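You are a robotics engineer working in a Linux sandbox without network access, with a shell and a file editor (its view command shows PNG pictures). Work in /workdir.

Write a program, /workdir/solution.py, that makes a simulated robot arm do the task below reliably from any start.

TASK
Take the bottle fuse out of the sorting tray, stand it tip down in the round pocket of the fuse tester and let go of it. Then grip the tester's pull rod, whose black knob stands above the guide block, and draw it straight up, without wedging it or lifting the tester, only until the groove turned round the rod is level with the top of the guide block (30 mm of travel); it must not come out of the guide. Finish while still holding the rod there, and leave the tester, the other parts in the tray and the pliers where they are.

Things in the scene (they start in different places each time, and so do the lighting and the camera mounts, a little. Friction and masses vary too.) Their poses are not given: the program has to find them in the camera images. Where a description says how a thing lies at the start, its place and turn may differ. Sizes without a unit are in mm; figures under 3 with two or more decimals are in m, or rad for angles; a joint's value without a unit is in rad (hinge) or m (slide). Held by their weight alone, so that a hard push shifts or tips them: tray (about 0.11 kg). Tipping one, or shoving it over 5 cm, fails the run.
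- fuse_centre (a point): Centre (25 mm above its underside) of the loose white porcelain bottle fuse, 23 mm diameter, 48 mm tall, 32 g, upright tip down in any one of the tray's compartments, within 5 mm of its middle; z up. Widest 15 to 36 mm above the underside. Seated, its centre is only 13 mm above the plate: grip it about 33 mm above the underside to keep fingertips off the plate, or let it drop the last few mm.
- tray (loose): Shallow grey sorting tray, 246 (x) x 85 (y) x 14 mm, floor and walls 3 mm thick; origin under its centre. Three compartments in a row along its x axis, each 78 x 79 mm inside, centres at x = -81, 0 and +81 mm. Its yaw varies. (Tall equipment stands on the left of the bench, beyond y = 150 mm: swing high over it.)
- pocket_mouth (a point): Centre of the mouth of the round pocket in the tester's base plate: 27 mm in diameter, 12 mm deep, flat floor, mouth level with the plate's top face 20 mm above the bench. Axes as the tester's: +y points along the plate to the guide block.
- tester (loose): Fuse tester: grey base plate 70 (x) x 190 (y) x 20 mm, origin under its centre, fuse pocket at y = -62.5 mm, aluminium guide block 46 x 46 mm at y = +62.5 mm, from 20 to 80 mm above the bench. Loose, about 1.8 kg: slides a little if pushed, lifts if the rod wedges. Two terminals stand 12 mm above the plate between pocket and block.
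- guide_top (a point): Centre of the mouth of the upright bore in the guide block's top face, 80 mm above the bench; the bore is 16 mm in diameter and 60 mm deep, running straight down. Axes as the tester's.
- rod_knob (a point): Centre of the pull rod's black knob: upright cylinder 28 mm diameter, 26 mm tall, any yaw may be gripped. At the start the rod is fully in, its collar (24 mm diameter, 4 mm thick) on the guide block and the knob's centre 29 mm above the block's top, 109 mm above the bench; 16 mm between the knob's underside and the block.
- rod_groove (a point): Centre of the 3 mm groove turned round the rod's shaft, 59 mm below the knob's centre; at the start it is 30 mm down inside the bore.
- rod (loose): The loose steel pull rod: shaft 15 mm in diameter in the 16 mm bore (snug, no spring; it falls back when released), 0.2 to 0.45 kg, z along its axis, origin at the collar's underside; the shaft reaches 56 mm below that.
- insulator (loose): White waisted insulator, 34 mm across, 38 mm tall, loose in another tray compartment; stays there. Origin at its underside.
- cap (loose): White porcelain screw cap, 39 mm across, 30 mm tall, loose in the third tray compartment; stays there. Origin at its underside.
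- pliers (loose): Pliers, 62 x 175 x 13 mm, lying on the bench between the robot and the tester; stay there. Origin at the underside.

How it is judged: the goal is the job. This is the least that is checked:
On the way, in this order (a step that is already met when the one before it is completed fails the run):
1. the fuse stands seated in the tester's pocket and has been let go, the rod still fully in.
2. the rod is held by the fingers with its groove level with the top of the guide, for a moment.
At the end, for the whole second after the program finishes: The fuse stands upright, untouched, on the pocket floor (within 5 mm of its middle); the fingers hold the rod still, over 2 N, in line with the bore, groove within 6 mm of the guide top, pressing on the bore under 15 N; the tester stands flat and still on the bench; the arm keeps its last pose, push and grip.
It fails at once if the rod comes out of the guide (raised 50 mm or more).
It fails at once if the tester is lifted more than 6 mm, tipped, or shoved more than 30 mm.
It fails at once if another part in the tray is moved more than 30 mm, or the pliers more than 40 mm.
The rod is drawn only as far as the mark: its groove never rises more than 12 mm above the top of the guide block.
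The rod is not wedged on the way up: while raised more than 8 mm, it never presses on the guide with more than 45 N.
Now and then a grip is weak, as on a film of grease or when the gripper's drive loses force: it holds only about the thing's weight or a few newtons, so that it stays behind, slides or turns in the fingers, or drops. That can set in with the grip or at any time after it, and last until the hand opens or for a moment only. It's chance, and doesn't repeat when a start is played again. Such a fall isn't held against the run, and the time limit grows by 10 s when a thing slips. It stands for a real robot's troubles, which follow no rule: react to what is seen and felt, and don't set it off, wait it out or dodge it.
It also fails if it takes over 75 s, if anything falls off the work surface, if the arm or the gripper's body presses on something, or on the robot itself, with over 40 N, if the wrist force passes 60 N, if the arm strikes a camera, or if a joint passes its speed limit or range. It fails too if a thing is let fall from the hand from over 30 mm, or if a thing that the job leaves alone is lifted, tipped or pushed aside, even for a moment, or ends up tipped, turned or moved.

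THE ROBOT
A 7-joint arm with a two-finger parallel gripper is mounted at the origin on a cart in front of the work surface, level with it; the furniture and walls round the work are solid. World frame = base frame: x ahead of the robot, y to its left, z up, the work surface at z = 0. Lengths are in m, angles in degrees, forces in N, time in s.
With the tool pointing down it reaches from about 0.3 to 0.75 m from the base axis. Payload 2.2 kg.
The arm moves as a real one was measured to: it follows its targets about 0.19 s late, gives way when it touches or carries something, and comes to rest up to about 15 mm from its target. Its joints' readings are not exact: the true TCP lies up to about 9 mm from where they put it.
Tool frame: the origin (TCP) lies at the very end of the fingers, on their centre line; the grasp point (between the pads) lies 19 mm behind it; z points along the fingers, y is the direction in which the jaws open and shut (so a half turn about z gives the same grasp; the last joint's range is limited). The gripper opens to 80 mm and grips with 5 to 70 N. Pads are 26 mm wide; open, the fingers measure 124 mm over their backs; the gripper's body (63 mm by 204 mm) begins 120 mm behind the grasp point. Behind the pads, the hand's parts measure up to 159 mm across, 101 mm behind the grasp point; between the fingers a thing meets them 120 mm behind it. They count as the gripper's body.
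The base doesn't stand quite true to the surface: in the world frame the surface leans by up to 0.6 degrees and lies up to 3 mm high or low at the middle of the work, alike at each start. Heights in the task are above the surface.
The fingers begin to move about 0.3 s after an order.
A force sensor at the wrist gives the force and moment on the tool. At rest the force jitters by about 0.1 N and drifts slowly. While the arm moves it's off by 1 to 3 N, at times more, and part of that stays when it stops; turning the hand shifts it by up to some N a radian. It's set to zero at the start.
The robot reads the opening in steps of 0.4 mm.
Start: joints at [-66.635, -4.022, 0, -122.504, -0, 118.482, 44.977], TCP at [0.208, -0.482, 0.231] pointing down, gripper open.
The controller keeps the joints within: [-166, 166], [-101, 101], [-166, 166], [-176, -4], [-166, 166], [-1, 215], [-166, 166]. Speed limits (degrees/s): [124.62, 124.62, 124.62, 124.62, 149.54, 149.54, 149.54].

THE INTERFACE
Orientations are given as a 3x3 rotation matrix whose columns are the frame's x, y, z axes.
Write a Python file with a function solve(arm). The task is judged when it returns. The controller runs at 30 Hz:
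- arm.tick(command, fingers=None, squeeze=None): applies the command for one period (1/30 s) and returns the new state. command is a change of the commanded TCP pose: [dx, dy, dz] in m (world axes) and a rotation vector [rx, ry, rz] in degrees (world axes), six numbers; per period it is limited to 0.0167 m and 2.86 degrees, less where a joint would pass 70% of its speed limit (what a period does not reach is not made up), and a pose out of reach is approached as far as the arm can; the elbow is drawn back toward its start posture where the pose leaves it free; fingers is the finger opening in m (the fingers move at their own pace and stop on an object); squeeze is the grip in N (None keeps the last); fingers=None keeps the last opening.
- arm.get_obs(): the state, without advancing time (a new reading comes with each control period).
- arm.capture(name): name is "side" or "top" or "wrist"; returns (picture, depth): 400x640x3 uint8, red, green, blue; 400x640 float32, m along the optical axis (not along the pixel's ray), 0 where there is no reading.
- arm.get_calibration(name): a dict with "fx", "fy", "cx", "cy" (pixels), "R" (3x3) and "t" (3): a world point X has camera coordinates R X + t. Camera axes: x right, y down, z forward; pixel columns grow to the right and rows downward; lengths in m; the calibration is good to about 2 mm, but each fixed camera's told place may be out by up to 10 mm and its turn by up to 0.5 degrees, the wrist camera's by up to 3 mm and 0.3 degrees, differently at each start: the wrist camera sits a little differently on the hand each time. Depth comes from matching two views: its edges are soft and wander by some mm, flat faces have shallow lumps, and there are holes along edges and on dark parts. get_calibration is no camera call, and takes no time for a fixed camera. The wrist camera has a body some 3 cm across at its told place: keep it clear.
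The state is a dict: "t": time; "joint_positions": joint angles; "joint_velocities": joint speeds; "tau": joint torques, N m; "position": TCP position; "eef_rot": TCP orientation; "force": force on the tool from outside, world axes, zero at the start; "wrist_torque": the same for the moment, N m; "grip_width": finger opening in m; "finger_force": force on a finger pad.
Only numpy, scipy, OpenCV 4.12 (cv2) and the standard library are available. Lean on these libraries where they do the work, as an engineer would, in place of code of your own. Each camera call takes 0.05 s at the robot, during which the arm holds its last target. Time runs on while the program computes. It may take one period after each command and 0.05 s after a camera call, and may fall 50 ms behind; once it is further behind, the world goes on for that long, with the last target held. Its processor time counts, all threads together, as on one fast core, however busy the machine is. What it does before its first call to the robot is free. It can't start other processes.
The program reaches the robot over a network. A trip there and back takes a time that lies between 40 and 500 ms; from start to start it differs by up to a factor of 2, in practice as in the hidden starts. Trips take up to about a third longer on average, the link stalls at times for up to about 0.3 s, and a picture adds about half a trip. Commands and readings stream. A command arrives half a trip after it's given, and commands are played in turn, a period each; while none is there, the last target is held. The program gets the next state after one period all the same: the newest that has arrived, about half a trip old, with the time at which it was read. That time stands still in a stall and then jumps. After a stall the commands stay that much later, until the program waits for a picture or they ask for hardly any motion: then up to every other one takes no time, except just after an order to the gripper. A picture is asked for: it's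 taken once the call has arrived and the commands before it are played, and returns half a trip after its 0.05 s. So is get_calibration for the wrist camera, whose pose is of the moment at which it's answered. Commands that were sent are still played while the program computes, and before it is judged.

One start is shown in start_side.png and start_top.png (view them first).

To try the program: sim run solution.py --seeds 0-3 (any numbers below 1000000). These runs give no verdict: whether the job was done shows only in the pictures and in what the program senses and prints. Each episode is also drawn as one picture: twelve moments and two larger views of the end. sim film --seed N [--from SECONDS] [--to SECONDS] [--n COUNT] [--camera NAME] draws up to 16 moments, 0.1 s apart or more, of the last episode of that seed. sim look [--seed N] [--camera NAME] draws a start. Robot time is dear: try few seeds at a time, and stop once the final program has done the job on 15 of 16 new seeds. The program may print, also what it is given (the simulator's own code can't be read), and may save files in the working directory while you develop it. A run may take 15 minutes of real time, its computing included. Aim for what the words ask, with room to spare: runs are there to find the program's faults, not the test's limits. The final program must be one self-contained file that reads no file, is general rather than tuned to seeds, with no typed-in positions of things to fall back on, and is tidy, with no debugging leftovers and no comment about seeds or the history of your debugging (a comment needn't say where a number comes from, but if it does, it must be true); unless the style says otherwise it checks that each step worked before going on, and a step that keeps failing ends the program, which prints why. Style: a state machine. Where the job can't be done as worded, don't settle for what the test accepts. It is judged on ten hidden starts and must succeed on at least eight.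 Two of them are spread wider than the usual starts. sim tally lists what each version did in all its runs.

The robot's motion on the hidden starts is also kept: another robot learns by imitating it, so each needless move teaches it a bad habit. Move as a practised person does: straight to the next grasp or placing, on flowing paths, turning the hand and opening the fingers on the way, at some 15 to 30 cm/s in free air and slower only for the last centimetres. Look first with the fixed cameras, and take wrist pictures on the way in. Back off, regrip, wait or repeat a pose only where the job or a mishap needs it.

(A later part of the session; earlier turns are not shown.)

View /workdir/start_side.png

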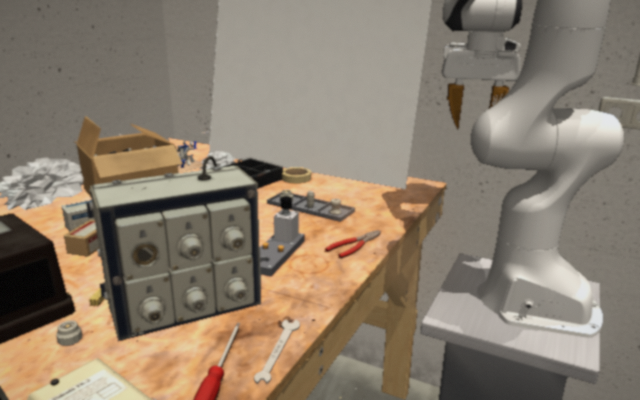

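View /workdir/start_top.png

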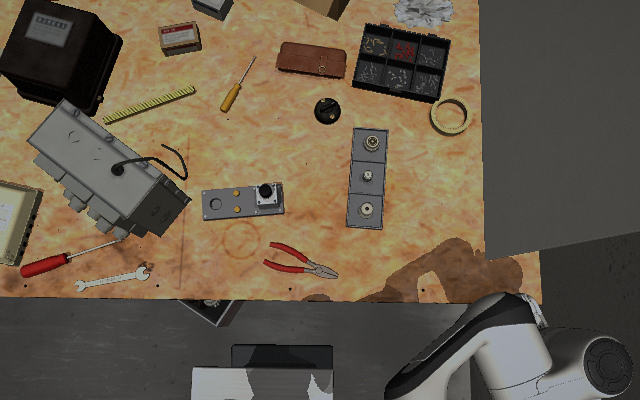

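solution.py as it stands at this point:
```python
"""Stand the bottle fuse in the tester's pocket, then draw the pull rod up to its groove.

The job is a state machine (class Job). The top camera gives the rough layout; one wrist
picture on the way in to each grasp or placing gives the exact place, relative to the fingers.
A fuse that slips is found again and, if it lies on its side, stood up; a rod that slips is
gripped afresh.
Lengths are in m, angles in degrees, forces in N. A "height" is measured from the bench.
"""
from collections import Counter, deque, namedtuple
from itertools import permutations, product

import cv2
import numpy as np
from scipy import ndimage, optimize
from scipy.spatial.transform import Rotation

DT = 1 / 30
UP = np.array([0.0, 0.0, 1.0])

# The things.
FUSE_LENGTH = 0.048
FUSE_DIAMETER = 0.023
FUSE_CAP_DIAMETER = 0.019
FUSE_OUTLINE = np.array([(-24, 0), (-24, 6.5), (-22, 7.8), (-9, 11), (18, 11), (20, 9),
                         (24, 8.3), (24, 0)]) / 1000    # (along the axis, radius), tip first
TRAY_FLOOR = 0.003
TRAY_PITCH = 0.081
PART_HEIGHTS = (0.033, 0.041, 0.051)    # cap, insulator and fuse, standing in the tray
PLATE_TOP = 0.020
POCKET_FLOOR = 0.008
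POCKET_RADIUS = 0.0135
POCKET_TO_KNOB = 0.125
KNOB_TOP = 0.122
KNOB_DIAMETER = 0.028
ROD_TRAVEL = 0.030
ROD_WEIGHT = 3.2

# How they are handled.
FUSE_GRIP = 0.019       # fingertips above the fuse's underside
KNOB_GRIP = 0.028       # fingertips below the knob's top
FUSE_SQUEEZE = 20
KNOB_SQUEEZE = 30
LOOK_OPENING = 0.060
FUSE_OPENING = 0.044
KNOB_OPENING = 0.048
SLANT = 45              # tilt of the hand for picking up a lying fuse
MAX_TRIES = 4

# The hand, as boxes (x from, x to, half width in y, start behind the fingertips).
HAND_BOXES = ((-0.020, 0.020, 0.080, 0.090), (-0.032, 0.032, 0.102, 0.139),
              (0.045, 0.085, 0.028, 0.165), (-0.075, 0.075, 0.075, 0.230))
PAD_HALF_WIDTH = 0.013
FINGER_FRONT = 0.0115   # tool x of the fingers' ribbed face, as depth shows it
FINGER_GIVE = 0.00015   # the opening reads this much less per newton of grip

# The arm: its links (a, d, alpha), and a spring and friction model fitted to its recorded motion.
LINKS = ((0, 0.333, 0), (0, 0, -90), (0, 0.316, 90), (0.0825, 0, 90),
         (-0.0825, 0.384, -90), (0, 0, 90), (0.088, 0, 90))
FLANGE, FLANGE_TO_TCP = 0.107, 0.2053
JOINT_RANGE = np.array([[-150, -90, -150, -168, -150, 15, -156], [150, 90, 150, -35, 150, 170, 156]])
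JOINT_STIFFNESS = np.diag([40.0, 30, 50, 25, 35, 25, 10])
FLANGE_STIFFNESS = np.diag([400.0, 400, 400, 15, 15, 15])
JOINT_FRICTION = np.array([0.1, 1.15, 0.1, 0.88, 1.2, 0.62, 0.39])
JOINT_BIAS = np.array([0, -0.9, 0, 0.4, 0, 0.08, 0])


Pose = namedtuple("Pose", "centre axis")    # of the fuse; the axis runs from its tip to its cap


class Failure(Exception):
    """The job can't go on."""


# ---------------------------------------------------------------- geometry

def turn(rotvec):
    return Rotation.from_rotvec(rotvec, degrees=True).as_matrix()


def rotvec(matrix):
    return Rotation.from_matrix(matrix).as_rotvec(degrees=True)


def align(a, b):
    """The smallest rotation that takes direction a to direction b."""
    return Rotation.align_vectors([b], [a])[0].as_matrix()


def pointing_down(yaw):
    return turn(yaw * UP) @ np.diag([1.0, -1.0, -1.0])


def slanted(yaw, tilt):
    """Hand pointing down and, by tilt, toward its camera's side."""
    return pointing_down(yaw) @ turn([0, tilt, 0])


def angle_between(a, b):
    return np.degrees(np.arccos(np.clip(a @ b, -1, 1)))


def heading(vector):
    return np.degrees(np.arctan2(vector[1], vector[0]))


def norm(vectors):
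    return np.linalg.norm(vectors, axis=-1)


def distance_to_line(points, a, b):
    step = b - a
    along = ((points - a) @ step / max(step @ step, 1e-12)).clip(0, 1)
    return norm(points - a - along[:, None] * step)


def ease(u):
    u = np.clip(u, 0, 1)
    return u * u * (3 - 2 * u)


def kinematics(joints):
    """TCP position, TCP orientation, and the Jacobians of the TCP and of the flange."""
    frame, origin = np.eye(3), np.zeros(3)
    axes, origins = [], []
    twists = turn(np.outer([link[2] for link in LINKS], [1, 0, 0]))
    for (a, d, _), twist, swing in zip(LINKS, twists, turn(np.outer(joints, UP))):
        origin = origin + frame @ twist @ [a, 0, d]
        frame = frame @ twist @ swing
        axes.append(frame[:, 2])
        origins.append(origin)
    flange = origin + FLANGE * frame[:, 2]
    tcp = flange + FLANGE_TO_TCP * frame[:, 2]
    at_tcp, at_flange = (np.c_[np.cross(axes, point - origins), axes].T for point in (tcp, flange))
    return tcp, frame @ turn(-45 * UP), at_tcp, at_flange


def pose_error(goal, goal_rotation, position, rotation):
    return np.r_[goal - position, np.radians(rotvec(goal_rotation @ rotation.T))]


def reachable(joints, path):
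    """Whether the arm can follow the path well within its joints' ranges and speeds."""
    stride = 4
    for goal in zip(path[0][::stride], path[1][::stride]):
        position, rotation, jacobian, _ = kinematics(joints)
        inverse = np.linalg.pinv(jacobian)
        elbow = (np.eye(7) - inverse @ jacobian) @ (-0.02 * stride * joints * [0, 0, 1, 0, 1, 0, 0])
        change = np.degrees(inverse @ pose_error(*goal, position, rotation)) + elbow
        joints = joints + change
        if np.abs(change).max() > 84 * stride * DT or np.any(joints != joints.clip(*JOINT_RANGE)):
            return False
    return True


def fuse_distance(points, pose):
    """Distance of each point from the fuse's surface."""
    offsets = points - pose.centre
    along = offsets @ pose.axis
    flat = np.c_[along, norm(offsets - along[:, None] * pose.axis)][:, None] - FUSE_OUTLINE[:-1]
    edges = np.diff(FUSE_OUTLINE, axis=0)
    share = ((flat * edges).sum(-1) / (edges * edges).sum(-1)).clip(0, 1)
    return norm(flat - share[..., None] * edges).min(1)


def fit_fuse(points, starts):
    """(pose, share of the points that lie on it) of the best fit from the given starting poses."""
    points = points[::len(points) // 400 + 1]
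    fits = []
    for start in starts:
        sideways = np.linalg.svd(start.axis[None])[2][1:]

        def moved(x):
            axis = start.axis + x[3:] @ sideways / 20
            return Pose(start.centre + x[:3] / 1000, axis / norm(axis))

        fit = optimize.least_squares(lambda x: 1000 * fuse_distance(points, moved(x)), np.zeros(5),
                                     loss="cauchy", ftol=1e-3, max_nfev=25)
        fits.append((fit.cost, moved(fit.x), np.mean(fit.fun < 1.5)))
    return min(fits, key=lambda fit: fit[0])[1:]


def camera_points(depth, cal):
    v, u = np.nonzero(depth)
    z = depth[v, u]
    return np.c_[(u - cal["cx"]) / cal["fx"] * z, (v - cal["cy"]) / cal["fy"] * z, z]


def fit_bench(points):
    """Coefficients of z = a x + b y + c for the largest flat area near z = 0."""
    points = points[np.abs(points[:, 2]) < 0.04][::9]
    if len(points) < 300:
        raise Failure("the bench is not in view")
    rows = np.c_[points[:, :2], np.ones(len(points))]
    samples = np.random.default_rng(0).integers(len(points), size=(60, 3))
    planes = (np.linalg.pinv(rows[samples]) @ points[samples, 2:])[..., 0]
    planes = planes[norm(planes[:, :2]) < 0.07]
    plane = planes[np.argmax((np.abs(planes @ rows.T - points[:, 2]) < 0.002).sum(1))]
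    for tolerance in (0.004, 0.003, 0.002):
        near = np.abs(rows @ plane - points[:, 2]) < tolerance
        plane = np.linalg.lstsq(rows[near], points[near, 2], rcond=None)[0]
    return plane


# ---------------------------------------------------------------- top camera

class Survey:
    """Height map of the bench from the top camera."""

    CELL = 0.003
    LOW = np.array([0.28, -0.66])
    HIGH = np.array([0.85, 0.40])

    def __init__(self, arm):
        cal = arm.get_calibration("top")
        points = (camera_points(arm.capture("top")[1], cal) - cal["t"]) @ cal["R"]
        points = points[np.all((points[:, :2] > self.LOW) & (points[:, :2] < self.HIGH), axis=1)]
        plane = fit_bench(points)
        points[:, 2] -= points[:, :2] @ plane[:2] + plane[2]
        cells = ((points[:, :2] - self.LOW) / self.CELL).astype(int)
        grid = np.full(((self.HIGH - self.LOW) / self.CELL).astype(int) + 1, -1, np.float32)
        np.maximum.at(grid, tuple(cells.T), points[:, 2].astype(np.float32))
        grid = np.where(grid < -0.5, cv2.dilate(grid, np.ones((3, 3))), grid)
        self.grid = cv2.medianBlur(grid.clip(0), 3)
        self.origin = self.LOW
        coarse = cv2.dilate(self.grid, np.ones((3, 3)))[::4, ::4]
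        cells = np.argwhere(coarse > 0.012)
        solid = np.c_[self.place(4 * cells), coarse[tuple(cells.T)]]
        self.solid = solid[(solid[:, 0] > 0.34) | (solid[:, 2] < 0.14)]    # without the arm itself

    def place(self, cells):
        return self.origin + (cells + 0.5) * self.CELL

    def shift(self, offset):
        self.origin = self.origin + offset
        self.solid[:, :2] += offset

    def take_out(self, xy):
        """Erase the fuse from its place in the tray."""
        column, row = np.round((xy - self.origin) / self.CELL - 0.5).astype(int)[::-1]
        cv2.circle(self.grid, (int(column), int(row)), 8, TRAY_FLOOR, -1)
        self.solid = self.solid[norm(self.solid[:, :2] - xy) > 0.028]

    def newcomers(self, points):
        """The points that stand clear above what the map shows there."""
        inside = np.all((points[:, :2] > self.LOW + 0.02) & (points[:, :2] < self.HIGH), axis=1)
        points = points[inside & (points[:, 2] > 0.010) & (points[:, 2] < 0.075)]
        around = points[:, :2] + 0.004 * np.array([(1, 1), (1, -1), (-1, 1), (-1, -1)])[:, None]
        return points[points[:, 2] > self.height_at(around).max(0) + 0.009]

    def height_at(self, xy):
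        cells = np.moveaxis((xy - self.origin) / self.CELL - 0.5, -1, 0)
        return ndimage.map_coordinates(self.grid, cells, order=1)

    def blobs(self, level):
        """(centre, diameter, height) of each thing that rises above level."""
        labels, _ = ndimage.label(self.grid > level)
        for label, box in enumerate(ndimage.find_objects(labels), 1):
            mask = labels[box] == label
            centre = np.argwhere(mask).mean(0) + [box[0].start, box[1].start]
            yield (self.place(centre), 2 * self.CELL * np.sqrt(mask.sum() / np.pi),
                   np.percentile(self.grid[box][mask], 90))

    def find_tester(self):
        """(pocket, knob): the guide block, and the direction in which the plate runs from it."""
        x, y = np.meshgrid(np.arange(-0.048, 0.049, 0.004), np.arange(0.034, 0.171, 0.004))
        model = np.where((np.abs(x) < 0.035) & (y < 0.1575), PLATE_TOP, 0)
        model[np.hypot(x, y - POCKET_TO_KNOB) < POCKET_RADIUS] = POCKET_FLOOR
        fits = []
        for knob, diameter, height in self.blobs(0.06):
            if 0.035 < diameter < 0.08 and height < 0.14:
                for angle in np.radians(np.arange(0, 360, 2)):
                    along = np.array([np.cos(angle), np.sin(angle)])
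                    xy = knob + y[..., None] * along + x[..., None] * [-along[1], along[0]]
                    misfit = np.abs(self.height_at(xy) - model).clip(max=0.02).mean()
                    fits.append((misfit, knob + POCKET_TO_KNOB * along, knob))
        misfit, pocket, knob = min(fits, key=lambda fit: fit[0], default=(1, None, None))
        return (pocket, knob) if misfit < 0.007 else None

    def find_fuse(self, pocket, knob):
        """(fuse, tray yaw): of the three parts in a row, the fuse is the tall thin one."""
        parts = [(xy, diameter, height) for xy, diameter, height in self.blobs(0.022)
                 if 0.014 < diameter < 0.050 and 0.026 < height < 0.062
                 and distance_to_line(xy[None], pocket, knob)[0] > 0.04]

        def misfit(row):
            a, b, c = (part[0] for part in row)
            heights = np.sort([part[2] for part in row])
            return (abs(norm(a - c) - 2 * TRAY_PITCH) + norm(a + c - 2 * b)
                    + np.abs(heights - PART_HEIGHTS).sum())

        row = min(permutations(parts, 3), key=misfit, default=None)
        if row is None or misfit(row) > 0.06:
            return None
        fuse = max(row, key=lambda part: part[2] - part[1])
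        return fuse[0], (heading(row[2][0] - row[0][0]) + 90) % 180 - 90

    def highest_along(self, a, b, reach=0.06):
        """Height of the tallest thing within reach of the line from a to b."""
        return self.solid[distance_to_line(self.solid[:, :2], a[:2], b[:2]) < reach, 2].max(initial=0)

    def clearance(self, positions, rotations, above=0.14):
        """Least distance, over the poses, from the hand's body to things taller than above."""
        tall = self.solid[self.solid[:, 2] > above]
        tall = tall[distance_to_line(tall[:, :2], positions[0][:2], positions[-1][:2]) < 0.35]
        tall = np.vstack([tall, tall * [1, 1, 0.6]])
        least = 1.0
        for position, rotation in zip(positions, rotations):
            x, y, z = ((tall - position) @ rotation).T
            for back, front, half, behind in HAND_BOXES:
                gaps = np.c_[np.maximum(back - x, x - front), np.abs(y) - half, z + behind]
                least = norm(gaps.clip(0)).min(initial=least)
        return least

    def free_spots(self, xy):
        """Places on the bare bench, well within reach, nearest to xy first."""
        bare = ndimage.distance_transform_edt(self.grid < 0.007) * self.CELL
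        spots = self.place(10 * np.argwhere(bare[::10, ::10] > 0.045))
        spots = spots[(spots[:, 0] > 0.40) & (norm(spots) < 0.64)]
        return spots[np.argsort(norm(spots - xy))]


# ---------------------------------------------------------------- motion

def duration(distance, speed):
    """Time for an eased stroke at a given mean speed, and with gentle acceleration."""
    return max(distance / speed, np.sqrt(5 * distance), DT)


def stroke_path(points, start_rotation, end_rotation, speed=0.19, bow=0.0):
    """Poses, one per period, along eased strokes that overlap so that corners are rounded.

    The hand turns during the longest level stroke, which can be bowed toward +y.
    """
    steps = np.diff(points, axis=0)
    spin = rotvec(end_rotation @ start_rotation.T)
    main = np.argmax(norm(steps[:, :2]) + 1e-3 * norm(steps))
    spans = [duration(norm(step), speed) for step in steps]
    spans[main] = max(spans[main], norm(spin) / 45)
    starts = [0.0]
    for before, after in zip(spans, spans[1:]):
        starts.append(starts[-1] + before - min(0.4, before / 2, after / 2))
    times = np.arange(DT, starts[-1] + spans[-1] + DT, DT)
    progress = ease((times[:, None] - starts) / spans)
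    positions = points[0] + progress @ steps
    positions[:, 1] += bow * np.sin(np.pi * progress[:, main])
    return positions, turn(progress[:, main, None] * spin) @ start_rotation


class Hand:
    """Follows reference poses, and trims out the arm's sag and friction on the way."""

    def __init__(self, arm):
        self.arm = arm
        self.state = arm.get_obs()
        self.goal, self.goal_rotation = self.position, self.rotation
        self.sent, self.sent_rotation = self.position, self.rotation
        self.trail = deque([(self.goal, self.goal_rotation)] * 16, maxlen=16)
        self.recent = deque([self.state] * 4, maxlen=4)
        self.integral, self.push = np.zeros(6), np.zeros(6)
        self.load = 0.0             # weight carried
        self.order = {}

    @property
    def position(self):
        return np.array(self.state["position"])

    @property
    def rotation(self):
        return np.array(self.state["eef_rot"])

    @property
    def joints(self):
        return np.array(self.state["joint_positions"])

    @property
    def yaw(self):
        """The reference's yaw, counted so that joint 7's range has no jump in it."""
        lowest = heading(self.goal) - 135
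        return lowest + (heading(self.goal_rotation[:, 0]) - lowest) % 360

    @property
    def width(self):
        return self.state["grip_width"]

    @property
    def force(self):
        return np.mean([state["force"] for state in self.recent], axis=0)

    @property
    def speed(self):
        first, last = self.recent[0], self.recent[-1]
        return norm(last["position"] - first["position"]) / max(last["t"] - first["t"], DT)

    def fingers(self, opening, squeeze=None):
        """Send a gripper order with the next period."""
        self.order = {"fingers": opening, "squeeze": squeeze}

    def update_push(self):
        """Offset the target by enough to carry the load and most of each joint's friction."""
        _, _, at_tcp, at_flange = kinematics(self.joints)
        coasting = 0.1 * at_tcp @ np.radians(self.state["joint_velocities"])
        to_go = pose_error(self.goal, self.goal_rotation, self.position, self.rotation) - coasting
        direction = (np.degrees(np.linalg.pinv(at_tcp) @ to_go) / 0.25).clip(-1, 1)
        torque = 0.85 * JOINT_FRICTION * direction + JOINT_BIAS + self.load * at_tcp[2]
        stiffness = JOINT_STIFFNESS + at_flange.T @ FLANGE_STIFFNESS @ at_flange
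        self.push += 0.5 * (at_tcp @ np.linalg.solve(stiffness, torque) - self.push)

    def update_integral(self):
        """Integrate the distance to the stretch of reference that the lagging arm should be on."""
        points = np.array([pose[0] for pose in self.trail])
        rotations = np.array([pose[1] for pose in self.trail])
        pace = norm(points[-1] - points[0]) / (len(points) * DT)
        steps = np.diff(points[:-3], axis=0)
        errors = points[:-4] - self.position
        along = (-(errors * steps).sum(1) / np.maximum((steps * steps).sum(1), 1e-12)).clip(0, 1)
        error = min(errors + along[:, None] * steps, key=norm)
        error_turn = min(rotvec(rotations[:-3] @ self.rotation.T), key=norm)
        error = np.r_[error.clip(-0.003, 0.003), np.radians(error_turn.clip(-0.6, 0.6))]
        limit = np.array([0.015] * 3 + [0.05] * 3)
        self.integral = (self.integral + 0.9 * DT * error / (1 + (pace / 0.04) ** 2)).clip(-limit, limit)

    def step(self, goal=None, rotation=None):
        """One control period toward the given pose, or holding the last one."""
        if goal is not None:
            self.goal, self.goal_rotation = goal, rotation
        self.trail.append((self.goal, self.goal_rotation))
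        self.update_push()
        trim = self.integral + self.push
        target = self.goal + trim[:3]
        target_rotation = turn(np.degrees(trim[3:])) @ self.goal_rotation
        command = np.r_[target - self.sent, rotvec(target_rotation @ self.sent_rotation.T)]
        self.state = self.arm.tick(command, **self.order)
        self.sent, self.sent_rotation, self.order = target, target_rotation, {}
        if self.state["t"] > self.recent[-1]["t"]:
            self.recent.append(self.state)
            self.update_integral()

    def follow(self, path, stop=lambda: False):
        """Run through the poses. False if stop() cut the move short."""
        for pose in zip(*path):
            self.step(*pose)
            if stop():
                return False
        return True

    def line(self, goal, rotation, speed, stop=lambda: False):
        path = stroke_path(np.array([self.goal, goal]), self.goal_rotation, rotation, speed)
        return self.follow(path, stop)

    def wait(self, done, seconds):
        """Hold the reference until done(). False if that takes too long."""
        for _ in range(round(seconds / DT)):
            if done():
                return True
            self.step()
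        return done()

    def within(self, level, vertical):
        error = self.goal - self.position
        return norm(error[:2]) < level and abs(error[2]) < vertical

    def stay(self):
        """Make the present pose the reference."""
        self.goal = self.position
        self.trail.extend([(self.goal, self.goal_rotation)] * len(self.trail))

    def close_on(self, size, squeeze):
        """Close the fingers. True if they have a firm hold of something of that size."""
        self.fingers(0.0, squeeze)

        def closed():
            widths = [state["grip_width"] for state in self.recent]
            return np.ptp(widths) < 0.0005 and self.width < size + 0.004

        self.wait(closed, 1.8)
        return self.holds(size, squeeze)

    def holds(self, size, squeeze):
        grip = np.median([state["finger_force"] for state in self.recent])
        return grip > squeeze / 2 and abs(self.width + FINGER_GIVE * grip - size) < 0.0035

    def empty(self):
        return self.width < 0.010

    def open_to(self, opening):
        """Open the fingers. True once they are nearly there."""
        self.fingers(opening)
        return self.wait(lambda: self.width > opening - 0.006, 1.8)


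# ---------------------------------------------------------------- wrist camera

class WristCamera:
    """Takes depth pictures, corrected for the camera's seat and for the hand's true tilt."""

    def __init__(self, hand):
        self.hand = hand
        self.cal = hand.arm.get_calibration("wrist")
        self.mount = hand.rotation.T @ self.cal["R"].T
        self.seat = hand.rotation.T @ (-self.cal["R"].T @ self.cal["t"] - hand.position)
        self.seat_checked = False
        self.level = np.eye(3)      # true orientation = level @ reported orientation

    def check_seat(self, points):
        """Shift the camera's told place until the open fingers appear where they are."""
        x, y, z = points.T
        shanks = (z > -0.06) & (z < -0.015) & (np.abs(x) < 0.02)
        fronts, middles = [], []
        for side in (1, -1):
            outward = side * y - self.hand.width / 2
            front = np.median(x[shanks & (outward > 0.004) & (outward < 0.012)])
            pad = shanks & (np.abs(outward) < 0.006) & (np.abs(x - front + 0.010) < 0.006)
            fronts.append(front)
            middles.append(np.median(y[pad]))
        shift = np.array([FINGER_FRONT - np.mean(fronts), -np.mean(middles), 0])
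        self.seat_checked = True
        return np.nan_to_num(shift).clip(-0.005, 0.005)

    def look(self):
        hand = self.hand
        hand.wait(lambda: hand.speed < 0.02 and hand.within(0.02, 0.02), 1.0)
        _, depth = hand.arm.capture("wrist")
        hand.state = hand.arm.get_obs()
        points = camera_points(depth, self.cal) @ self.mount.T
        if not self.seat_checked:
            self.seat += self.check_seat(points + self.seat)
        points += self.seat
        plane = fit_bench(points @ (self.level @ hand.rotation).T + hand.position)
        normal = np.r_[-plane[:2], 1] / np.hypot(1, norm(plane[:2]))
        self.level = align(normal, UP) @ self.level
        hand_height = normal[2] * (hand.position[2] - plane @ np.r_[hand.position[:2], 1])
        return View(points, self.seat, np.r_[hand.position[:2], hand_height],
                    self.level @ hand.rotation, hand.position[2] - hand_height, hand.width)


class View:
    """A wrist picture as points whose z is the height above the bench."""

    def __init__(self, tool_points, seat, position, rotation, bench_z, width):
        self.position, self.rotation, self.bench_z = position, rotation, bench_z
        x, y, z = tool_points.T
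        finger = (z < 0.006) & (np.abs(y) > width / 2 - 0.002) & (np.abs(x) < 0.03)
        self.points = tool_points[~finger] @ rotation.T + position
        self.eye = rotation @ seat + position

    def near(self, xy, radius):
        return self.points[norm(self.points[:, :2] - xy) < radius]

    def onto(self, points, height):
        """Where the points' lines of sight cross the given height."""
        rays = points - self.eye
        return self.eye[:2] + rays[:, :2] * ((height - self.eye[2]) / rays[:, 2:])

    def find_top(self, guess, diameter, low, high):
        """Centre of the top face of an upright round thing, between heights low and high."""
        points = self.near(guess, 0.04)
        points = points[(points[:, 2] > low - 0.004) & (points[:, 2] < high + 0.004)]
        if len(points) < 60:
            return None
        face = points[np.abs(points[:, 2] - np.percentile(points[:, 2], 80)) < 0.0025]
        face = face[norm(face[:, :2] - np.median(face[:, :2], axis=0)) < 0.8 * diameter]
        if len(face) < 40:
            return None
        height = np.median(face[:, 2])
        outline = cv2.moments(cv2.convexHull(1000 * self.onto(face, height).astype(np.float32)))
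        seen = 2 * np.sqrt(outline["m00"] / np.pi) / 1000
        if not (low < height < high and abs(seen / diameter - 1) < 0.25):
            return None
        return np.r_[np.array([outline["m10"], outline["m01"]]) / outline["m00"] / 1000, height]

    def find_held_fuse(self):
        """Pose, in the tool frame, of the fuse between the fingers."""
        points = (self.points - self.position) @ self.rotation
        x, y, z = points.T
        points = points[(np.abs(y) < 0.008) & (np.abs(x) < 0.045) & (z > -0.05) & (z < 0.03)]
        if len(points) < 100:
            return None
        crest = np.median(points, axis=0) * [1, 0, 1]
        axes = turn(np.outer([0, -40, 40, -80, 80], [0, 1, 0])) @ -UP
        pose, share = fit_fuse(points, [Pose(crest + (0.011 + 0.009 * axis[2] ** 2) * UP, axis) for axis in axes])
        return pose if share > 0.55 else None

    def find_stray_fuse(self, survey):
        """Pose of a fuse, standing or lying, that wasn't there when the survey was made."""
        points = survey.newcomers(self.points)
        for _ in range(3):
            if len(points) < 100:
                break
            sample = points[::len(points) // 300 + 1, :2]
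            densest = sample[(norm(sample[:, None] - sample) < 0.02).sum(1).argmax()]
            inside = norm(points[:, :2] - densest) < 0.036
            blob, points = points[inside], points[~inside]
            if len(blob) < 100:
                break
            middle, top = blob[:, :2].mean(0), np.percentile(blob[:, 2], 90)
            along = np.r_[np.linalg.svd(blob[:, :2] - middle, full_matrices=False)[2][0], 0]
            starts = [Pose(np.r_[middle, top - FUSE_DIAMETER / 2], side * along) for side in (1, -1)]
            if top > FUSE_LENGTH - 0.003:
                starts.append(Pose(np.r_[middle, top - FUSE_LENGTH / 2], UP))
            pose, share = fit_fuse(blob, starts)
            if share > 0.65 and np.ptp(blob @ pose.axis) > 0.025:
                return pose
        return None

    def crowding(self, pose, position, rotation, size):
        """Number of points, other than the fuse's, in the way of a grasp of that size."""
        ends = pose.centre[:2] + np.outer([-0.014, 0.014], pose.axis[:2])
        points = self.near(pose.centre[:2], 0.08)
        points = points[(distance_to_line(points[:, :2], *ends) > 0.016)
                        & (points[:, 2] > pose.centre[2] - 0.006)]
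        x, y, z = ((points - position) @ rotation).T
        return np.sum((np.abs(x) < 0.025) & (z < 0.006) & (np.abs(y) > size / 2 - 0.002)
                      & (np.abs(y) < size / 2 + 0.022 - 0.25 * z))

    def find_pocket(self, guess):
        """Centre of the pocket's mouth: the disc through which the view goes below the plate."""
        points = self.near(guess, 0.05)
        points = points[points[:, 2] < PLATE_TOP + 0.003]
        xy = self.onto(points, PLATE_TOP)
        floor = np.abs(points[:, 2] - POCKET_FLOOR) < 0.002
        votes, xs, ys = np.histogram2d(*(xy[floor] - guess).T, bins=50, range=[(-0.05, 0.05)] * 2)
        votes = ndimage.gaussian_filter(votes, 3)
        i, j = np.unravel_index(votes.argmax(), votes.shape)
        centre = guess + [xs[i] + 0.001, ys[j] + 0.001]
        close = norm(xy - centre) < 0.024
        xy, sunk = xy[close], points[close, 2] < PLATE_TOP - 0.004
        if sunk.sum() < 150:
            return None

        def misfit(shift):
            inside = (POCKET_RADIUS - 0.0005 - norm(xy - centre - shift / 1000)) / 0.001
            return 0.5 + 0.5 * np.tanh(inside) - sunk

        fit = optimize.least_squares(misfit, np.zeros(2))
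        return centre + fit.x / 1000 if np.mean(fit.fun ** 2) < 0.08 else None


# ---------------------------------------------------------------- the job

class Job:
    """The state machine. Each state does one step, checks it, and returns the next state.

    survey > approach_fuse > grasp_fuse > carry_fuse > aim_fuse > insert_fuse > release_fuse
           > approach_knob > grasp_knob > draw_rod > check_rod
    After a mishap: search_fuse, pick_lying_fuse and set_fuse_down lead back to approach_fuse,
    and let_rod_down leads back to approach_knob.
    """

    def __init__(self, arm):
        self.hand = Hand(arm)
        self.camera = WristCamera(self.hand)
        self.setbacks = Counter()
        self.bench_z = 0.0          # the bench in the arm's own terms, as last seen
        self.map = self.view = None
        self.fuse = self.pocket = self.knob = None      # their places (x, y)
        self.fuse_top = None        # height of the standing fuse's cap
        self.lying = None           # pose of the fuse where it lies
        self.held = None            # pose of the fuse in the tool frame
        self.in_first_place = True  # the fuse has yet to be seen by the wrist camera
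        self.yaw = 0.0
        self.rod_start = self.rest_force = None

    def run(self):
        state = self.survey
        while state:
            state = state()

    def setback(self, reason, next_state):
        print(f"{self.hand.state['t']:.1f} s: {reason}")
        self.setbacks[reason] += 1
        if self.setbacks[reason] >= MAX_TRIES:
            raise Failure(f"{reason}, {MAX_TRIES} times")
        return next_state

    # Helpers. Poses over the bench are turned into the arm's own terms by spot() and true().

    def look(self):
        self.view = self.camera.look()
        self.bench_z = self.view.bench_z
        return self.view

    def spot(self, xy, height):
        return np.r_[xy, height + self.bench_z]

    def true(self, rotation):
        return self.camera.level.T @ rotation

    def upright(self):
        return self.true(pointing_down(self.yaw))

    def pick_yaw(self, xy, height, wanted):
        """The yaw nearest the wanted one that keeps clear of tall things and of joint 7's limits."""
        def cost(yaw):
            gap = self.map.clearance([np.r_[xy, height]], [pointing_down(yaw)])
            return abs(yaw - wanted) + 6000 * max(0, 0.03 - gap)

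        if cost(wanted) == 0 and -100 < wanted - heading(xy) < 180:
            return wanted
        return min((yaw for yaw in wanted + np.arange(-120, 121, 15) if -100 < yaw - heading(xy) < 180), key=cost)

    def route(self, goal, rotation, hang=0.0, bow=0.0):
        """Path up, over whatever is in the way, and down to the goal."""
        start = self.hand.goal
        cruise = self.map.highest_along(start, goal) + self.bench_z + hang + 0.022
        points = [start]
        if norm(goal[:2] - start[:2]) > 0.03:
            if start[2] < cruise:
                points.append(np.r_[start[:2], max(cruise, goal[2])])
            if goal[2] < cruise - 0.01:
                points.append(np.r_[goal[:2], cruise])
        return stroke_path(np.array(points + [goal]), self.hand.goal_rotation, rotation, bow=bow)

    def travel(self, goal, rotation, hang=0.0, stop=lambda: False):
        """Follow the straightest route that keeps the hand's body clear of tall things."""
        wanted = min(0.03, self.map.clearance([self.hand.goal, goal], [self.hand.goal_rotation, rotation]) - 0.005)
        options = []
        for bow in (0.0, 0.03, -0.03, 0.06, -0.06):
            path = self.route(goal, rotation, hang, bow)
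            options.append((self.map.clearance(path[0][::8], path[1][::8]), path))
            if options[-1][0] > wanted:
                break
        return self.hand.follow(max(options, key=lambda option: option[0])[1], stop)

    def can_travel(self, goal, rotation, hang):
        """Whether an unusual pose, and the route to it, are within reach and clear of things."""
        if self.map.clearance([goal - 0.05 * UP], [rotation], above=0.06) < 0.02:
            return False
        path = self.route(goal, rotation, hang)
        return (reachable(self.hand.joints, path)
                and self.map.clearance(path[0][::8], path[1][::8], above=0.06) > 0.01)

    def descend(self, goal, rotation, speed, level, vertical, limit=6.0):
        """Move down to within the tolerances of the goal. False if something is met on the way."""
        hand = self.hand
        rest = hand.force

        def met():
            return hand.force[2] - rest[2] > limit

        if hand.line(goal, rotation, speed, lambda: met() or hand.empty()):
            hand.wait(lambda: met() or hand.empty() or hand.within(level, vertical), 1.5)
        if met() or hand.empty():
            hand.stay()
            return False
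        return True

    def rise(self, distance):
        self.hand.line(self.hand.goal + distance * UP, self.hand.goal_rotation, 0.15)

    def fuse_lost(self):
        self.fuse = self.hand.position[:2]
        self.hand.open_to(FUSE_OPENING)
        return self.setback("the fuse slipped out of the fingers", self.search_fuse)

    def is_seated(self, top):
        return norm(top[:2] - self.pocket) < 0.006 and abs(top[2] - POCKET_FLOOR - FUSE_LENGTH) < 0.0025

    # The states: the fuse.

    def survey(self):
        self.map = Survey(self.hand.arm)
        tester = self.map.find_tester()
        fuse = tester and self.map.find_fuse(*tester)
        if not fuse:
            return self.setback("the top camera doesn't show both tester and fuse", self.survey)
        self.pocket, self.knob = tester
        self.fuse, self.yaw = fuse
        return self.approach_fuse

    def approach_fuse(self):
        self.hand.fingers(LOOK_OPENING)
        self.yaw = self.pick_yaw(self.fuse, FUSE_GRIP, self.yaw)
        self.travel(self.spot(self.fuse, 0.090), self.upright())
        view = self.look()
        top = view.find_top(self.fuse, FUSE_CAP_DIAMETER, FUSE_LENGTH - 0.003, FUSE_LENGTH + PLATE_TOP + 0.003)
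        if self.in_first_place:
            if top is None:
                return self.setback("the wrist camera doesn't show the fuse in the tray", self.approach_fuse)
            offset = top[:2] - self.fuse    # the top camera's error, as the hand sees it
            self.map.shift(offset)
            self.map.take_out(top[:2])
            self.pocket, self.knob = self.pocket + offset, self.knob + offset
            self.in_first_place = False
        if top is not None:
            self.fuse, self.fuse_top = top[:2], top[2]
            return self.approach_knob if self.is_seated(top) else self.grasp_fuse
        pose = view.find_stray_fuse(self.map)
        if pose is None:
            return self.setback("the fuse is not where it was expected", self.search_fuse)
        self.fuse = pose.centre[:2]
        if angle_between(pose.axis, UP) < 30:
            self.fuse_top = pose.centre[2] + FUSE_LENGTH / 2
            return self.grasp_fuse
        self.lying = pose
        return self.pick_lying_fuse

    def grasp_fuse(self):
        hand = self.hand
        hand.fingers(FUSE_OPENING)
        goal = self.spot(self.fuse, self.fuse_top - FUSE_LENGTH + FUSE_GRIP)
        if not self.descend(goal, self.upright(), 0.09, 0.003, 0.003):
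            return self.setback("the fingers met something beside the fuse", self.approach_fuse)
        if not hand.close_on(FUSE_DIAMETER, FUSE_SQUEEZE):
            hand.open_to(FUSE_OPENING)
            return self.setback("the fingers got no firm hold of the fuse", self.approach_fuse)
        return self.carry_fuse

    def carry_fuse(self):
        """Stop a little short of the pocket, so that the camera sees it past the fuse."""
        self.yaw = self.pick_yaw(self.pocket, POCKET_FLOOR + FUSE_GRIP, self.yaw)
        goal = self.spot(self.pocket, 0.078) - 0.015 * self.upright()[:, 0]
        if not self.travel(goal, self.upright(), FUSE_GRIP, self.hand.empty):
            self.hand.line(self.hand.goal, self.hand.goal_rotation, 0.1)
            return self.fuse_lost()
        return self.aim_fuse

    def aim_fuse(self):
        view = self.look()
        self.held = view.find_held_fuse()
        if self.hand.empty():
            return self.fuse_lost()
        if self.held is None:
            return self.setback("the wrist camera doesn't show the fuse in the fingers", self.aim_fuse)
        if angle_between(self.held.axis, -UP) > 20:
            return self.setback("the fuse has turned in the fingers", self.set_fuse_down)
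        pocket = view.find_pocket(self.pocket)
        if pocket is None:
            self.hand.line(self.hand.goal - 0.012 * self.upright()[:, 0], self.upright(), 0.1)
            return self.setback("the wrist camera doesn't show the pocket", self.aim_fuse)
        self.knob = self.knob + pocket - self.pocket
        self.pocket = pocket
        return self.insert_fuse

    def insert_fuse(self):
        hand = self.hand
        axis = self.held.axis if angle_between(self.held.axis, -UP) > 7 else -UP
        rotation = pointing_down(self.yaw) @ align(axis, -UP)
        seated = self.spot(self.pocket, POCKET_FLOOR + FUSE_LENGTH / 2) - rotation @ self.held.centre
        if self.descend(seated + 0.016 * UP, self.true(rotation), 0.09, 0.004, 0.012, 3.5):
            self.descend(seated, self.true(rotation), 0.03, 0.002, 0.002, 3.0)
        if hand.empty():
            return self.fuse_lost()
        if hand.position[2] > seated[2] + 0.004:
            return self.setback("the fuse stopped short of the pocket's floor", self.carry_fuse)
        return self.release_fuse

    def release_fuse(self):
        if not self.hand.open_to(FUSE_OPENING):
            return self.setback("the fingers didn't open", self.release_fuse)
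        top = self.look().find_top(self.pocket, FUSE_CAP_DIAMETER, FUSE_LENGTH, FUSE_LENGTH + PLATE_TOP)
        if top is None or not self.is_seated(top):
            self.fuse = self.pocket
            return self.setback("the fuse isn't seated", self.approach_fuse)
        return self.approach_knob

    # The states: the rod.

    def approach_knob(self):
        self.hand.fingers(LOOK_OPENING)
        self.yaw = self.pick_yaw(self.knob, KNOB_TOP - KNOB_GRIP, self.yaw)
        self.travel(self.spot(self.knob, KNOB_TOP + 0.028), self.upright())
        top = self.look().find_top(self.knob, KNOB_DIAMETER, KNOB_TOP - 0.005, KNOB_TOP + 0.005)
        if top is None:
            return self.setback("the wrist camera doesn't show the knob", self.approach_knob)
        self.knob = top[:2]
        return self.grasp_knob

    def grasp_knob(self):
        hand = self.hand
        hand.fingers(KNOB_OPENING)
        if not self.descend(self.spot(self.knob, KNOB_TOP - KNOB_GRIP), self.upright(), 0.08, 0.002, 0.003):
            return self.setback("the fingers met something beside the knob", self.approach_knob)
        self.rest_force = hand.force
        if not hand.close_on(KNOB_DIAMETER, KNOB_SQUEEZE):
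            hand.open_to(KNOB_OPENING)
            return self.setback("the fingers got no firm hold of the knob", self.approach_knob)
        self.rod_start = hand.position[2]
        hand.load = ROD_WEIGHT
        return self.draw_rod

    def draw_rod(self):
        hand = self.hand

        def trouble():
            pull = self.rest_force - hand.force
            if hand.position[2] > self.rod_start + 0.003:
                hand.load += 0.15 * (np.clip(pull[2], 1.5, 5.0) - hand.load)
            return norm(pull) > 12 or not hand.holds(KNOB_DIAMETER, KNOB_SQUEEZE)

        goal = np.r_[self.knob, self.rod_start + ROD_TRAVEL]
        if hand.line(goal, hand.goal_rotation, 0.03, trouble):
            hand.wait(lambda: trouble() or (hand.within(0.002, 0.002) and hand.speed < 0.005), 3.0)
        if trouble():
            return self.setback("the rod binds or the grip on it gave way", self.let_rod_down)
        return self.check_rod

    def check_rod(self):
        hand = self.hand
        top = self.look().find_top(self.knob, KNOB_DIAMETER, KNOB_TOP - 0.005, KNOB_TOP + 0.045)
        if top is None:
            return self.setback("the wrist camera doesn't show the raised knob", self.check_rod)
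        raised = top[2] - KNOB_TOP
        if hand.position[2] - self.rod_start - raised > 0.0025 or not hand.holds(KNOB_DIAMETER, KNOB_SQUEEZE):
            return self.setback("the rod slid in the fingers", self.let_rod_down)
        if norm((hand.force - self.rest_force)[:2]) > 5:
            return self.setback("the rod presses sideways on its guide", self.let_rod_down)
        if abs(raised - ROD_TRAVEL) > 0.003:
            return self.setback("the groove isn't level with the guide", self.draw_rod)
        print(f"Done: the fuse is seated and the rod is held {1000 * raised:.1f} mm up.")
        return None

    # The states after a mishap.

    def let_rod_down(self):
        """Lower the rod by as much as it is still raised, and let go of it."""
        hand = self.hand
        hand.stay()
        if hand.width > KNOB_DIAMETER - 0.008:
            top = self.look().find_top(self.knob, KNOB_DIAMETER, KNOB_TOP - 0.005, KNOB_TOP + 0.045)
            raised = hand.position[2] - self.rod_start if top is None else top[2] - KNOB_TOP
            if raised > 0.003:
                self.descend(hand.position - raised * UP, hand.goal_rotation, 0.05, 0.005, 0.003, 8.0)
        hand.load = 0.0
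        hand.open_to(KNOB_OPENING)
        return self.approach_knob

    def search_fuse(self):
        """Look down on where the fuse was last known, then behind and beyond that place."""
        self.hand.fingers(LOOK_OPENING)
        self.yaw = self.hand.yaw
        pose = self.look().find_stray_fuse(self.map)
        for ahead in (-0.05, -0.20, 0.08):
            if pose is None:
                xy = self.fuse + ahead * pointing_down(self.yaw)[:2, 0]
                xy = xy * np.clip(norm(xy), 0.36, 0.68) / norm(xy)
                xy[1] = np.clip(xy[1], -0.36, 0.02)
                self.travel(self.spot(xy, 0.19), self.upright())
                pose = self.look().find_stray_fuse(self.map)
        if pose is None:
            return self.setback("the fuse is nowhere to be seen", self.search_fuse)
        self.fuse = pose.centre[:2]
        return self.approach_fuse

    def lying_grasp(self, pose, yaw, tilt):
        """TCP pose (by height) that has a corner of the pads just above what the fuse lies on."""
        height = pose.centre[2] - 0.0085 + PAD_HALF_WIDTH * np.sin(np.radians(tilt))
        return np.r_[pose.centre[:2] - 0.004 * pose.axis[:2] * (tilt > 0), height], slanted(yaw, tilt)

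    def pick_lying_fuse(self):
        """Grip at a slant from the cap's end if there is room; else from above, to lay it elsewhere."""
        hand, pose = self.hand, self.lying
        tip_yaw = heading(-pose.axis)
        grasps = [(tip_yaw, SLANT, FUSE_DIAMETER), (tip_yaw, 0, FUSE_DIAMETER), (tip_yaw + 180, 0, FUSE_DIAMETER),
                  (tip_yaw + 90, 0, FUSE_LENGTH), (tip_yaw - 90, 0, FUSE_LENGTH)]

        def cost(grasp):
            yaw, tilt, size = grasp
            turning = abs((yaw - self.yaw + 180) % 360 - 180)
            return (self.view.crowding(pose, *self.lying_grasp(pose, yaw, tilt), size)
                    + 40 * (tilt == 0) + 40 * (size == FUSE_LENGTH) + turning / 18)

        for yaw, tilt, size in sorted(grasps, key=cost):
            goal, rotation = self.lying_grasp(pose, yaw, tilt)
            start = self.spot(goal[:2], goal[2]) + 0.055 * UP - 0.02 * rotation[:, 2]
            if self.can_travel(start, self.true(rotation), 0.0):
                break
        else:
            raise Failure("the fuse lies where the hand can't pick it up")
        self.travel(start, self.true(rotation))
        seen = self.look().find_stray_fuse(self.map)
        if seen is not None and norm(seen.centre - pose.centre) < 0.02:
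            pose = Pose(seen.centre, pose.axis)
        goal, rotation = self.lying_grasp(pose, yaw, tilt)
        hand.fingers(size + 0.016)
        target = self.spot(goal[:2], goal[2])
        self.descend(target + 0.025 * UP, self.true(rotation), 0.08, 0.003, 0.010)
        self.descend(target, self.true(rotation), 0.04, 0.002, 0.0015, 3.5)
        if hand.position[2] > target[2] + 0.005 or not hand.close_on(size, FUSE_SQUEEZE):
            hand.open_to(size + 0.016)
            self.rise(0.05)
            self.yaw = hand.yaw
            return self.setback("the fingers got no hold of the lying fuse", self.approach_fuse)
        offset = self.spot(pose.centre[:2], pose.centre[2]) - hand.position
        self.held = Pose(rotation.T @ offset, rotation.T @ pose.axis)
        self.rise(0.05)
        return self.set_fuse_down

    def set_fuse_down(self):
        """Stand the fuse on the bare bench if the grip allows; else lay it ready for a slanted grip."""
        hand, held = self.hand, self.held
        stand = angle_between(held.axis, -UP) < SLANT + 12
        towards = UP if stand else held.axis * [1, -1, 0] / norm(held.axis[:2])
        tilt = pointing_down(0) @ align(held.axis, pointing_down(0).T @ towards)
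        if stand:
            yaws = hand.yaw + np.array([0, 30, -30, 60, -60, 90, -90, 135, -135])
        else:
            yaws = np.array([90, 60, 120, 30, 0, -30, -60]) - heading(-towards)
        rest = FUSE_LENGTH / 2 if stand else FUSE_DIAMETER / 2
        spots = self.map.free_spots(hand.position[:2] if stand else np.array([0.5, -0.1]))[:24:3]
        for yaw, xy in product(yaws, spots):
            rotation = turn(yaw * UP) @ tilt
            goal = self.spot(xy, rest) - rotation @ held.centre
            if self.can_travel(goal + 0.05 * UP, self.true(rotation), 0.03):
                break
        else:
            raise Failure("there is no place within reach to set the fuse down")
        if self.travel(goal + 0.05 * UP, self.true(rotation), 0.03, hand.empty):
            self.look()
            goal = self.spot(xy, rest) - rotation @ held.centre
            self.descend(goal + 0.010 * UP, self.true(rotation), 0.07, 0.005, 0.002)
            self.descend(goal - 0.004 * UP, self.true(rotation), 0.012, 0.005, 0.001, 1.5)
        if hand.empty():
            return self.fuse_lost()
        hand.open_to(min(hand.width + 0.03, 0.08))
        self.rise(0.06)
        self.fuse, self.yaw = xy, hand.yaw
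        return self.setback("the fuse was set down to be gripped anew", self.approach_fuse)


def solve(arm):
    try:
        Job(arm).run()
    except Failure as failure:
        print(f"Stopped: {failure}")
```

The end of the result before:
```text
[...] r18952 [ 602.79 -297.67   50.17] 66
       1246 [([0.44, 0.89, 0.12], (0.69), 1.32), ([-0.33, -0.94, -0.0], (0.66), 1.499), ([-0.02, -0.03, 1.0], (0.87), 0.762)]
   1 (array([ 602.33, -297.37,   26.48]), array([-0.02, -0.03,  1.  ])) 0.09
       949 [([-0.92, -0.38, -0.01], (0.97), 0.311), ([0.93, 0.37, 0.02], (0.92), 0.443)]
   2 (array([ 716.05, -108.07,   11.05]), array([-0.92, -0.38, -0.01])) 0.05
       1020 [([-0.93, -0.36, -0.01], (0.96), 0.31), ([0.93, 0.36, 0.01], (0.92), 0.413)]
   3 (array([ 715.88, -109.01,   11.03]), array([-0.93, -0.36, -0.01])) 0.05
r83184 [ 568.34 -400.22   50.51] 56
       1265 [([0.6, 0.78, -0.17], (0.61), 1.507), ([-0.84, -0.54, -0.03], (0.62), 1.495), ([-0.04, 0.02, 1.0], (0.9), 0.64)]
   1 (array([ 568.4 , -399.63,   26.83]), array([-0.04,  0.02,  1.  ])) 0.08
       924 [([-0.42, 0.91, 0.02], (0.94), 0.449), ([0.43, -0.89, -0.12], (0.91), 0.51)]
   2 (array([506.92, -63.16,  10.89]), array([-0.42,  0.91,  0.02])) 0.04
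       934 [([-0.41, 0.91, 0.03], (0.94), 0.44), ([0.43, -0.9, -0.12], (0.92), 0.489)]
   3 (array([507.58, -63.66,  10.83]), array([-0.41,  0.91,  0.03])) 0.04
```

```bash
cd /workdir; python3 - <<'E'
s=open('solution.py').read()
def rep(a,b):
    global s
    assert s.count(a)==1,(s.count(a),a)
    s=s.replace(a,b)
def between(a,b,new):
    global s
    i=s.index(a);j=s.index(b,i);s=s[:i]+new+s[j:]
between("def fit_fuse(","def camera_points(",'''def fit_fuse(points, start):
    """Fit the fuse's shape to the points, from a starting pose."""
    points = points[::len(points) // 400 + 1]
    sideways = np.linalg.svd(start.axis[None])[2][1:]

    def moved(x):
        axis = start.axis + x[3:] @ sideways / 20
        return Pose(start.centre + x[:3] / 1000, axis / norm(axis))

    fit = optimize.least_squares(lambda x: 1000 * fuse_distance(points, moved(x)), np.zeros(5),
                                 loss="cauchy", ftol=1e-3, max_nfev=25)
    return Fit(moved(fit.x), fit.cost, np.mean(fit.fun < 1.5))


''')
rep("to its cap\n","to its cap\nFit = namedtuple(\"Fit\", \"pose cost share\")  # share of the points that lie on the fitted fuse\n")
between("        axes = turn(np.outer([0, -40","    def find_stray_fuse",'''        fits = []
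        for angle in (0, -40, 40, -80, 80):
            axis = turn([0, angle, 0]) @ -UP
            fits.append(fit_fuse(points, Pose(crest + (0.011 + 0.009 * axis[2] ** 2) * UP, axis)))
            if fits[0].share > 0.9:
                break
        best = min(fits, key=lambda fit: fit.cost)
        return best.pose if best.share > 0.6 else None

''')
rep('''            pose, share = fit_fuse(blob, starts)
            if share > 0.65 and np.ptp(blob @ pose.axis) > 0.025:
                return pose
''','''            # A fit that has tip and cap mixed up makes up for it by sloping, so slope counts against it.
            best = min((fit_fuse(blob, start) for start in starts),
                       key=lambda fit: fit.cost * (1 + 2 * min(abs(fit.pose.axis[2]), 0.12)))
            if best.share > 0.7 and np.ptp(blob @ best.pose.axis) > 0.025:
                return best.pose
''')
rep('''            self.hand.line(self.hand.goal, self.hand.goal_rotation, 0.1)
''','')
rep('''        if self.hand.empty():
            return self.fuse_lost()
        if self.held is None:''','''        if self.hand.empty() or (self.held is None and not self.hand.holds(FUSE_DIAMETER, FUSE_SQUEEZE)):
            return self.fuse_lost()
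        if self.held is None:''')
rep('''        self.hand.fingers(LOOK_OPENING)
        self.yaw = self.hand.yaw
        pose = self.look().find_stray_fuse(self.map)
''','''        self.yaw = self.hand.yaw
        pose = self.look().find_stray_fuse(self.map)
''')
open('solution.py','w').write(s)
E
cat solution.py tail.py > dev.py; sim run dev.py --seeds 6-9
```

```text
seed 6: ran (20.49 s, 0.11 s of it while the program computed)
  peaks (forces smoothed over 0.04 s; joint_speed as a share of its limit): {'wrist_N': 2.73, 'joint_speed': 0.21}
  printed:
       find_top [ 543.4  -349.45] -> [ 545.01 -350.16   50.07] hand [ 542.37 -351.71   77.95]
       find_held_fuse  -> (array([-0.59, -0.17, -5.91]), array([-0.01,  0.03, -1.  ])) hand [546.16  -3.28  79.48]
       find_pocket [560.59  -0.92] -> [564.82  -1.61] hand [546.16  -3.28  79.48]
       find_top [564.82  -1.61] -> [566.54  -1.75  55.38] hand [565.68  -0.87  27.78]
       find_top [ 534.58 -122.89] -> [ 530.9  -122.54  121.73] hand [ 535.52 -123.62  149.3 ]
       find_top [ 530.9  -122.54] -> [ 530.9  -121.88  153.17] hand [ 530.79 -122.01  124.41]
    Done: the fuse is seated and the rod is held 31.2 mm up.
    survey@0.0 approach_fuse@0.0 grasp_fuse@3.5 carry_fuse@5.3 aim_fuse@7.9 insert_fuse@8.6 release_fuse@10.4 approach_knob@11.6 grasp_knob@13.7 draw_rod@15.9 check_rod@18.2 end@18.5
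    r10500
seed 7: ran (18.37 s, 0.17 s of it while the program computed)
  peaks (forces smoothed over 0.04 s; joint_speed as a share of its limit): {'wrist_N': 3.4, 'joint_speed': 0.35}
  printed:
       find_top [ 384.66 -255.87] -> [ 380.69 -255.39   50.22] hand [ 383.86 -255.48   81.93]
       find_held_fuse  -> (array([ 1.18,  0.3 , -5.35]), array([ 0.02,  0.  , -1.  ])) hand [ 583.49 -129.59   74.62]
       find_pocket [ 597.29 -133.21] -> [ 600.13 -135.98] hand [ 583.49 -129.59   74.62]
       find_top [ 600.13 -135.98] -> [ 600.37 -138.55   55.08] hand [ 598.88 -135.13   27.44]
       find_top [ 475.44 -144.7 ] -> [ 474.14 -146.99  121.57] hand [ 477.28 -144.17  152.2 ]
       find_top [ 474.14 -146.99] -> [ 474.72 -147.42  152.47] hand [ 474.57 -147.34  125.1 ]
    Done: the fuse is seated and the rod is held 30.5 mm up.
    survey@0.0 approach_fuse@0.0 grasp_fuse@2.8 carry_fuse@4.6 aim_fuse@6.7 insert_fuse@7.3 release_fuse@8.9 approach_knob@9.8 grasp_knob@12.1 draw_rod@14.8 check_rod@16.2 end@16.5
    r71072
seed 8: ran (18.53 s, 0.16 s of it while the program computed)
  peaks (forces smoothed over 0.04 s; joint_speed as a share of its limit): {'wrist_N': 3.74, 'joint_speed': 0.28}
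  printed:
       find_top [ 482.3  -257.16] -> [ 483.85 -255.12   50.27] hand [ 481.09 -255.35   82.74]
       find_held_fuse  -> (array([ 0.47,  0.05, -6.16]), array([-0.01, -0.01, -1.  ])) hand [613.95 106.38  76.55]
       find_pocket [626.73 100.76] -> [630.39 100.24] hand [613.95 106.38  76.55]
       find_top [630.39 100.24] -> [631.66 100.9   55.4 ] hand [630.35  99.07  26.63]
       find_top [656.38 -22.03] -> [655.86 -22.52 121.7 ] hand [657.   -20.87 149.01]
       find_top [655.86 -22.52] -> [656.39 -21.82 151.88] hand [656.54 -21.8  124.3 ]
    Done: the fuse is seated and the rod is held 29.9 mm up.
    survey@0.0 approach_fuse@0.0 grasp_fuse@3.1 carry_fuse@4.9 aim_fuse@7.6 insert_fuse@8.2 release_fuse@10.0 approach_knob@10.9 grasp_knob@13.2 draw_rod@14.9 check_rod@16.3 end@16.6
    r08136
seed 9: ran (21.55 s, 0.22 s of it while the program computed)
  peaks (forces smoothed over 0.04 s; joint_speed as a share of its limit): {'wrist_N': 4.39, 'joint_speed': 0.32}
  printed:
       find_top [ 495.5 -395.5] -> [ 486.51 -401.41   50.26] hand [ 496.11 -395.25   76.29]
    6.2 s: the fuse slipped out of the fingers
       find_stray_fuse  -> (array([ 484.56, -400.96,   27.49]), array([-0.04,  0.02,  1.  ])) hand [ 482.47 -364.36   81.13]
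       find_top [ 484.56 -400.96] -> [ 485.57 -400.71   50.22] hand [ 483.02 -401.76   89.67]
       find_held_fuse  -> (array([ 0.05,  0.19, -6.56]), array([-0.01, -0.03, -1.  ])) hand [ 461.84 -141.4    82.29]
       find_pocket [ 475.93 -136.78] -> [ 480.5  -138.57] hand [ 461.84 -141.4    82.29]
       find_top [ 480.5  -138.57] -> [ 480.79 -137.28   55.3 ] hand [ 480.17 -138.56   25.46]
       find_top [ 570.42 -225.4 ] -> [ 568.19 -226.54  121.71] hand [ 570.89 -226.05  146.74]
       find_top [ 568.19 -226.54] -> [ 567.7  -226.52  151.12] hand [ 568.83 -226.24  124.52]
    Done: the fuse is seated and the rod is held 29.1 mm up.
    survey@0.0 approach_fuse@0.0 grasp_fuse@3.1 carry_fuse@4.8 search_fuse@6.2 approach_fuse@6.4 grasp_fuse@7.6 carry_fuse@9.4 aim_fuse@11.1 insert_fuse@11.6 release_fuse@13.4 approach_knob@14.4 grasp_knob@16.3 draw_rod@18.0 check_rod@19.4 end@19.6
    r20048
seed 6 drawn, picture: /workdir/pics/film_20_6.png
seed 7 drawn, picture: /workdir/pics/film_20_7.png
seed 8 drawn, picture: /workdir/pics/film_20_8.png
seed 9 drawn, picture: /workdir/pics/film_20_9.png
4 run
```

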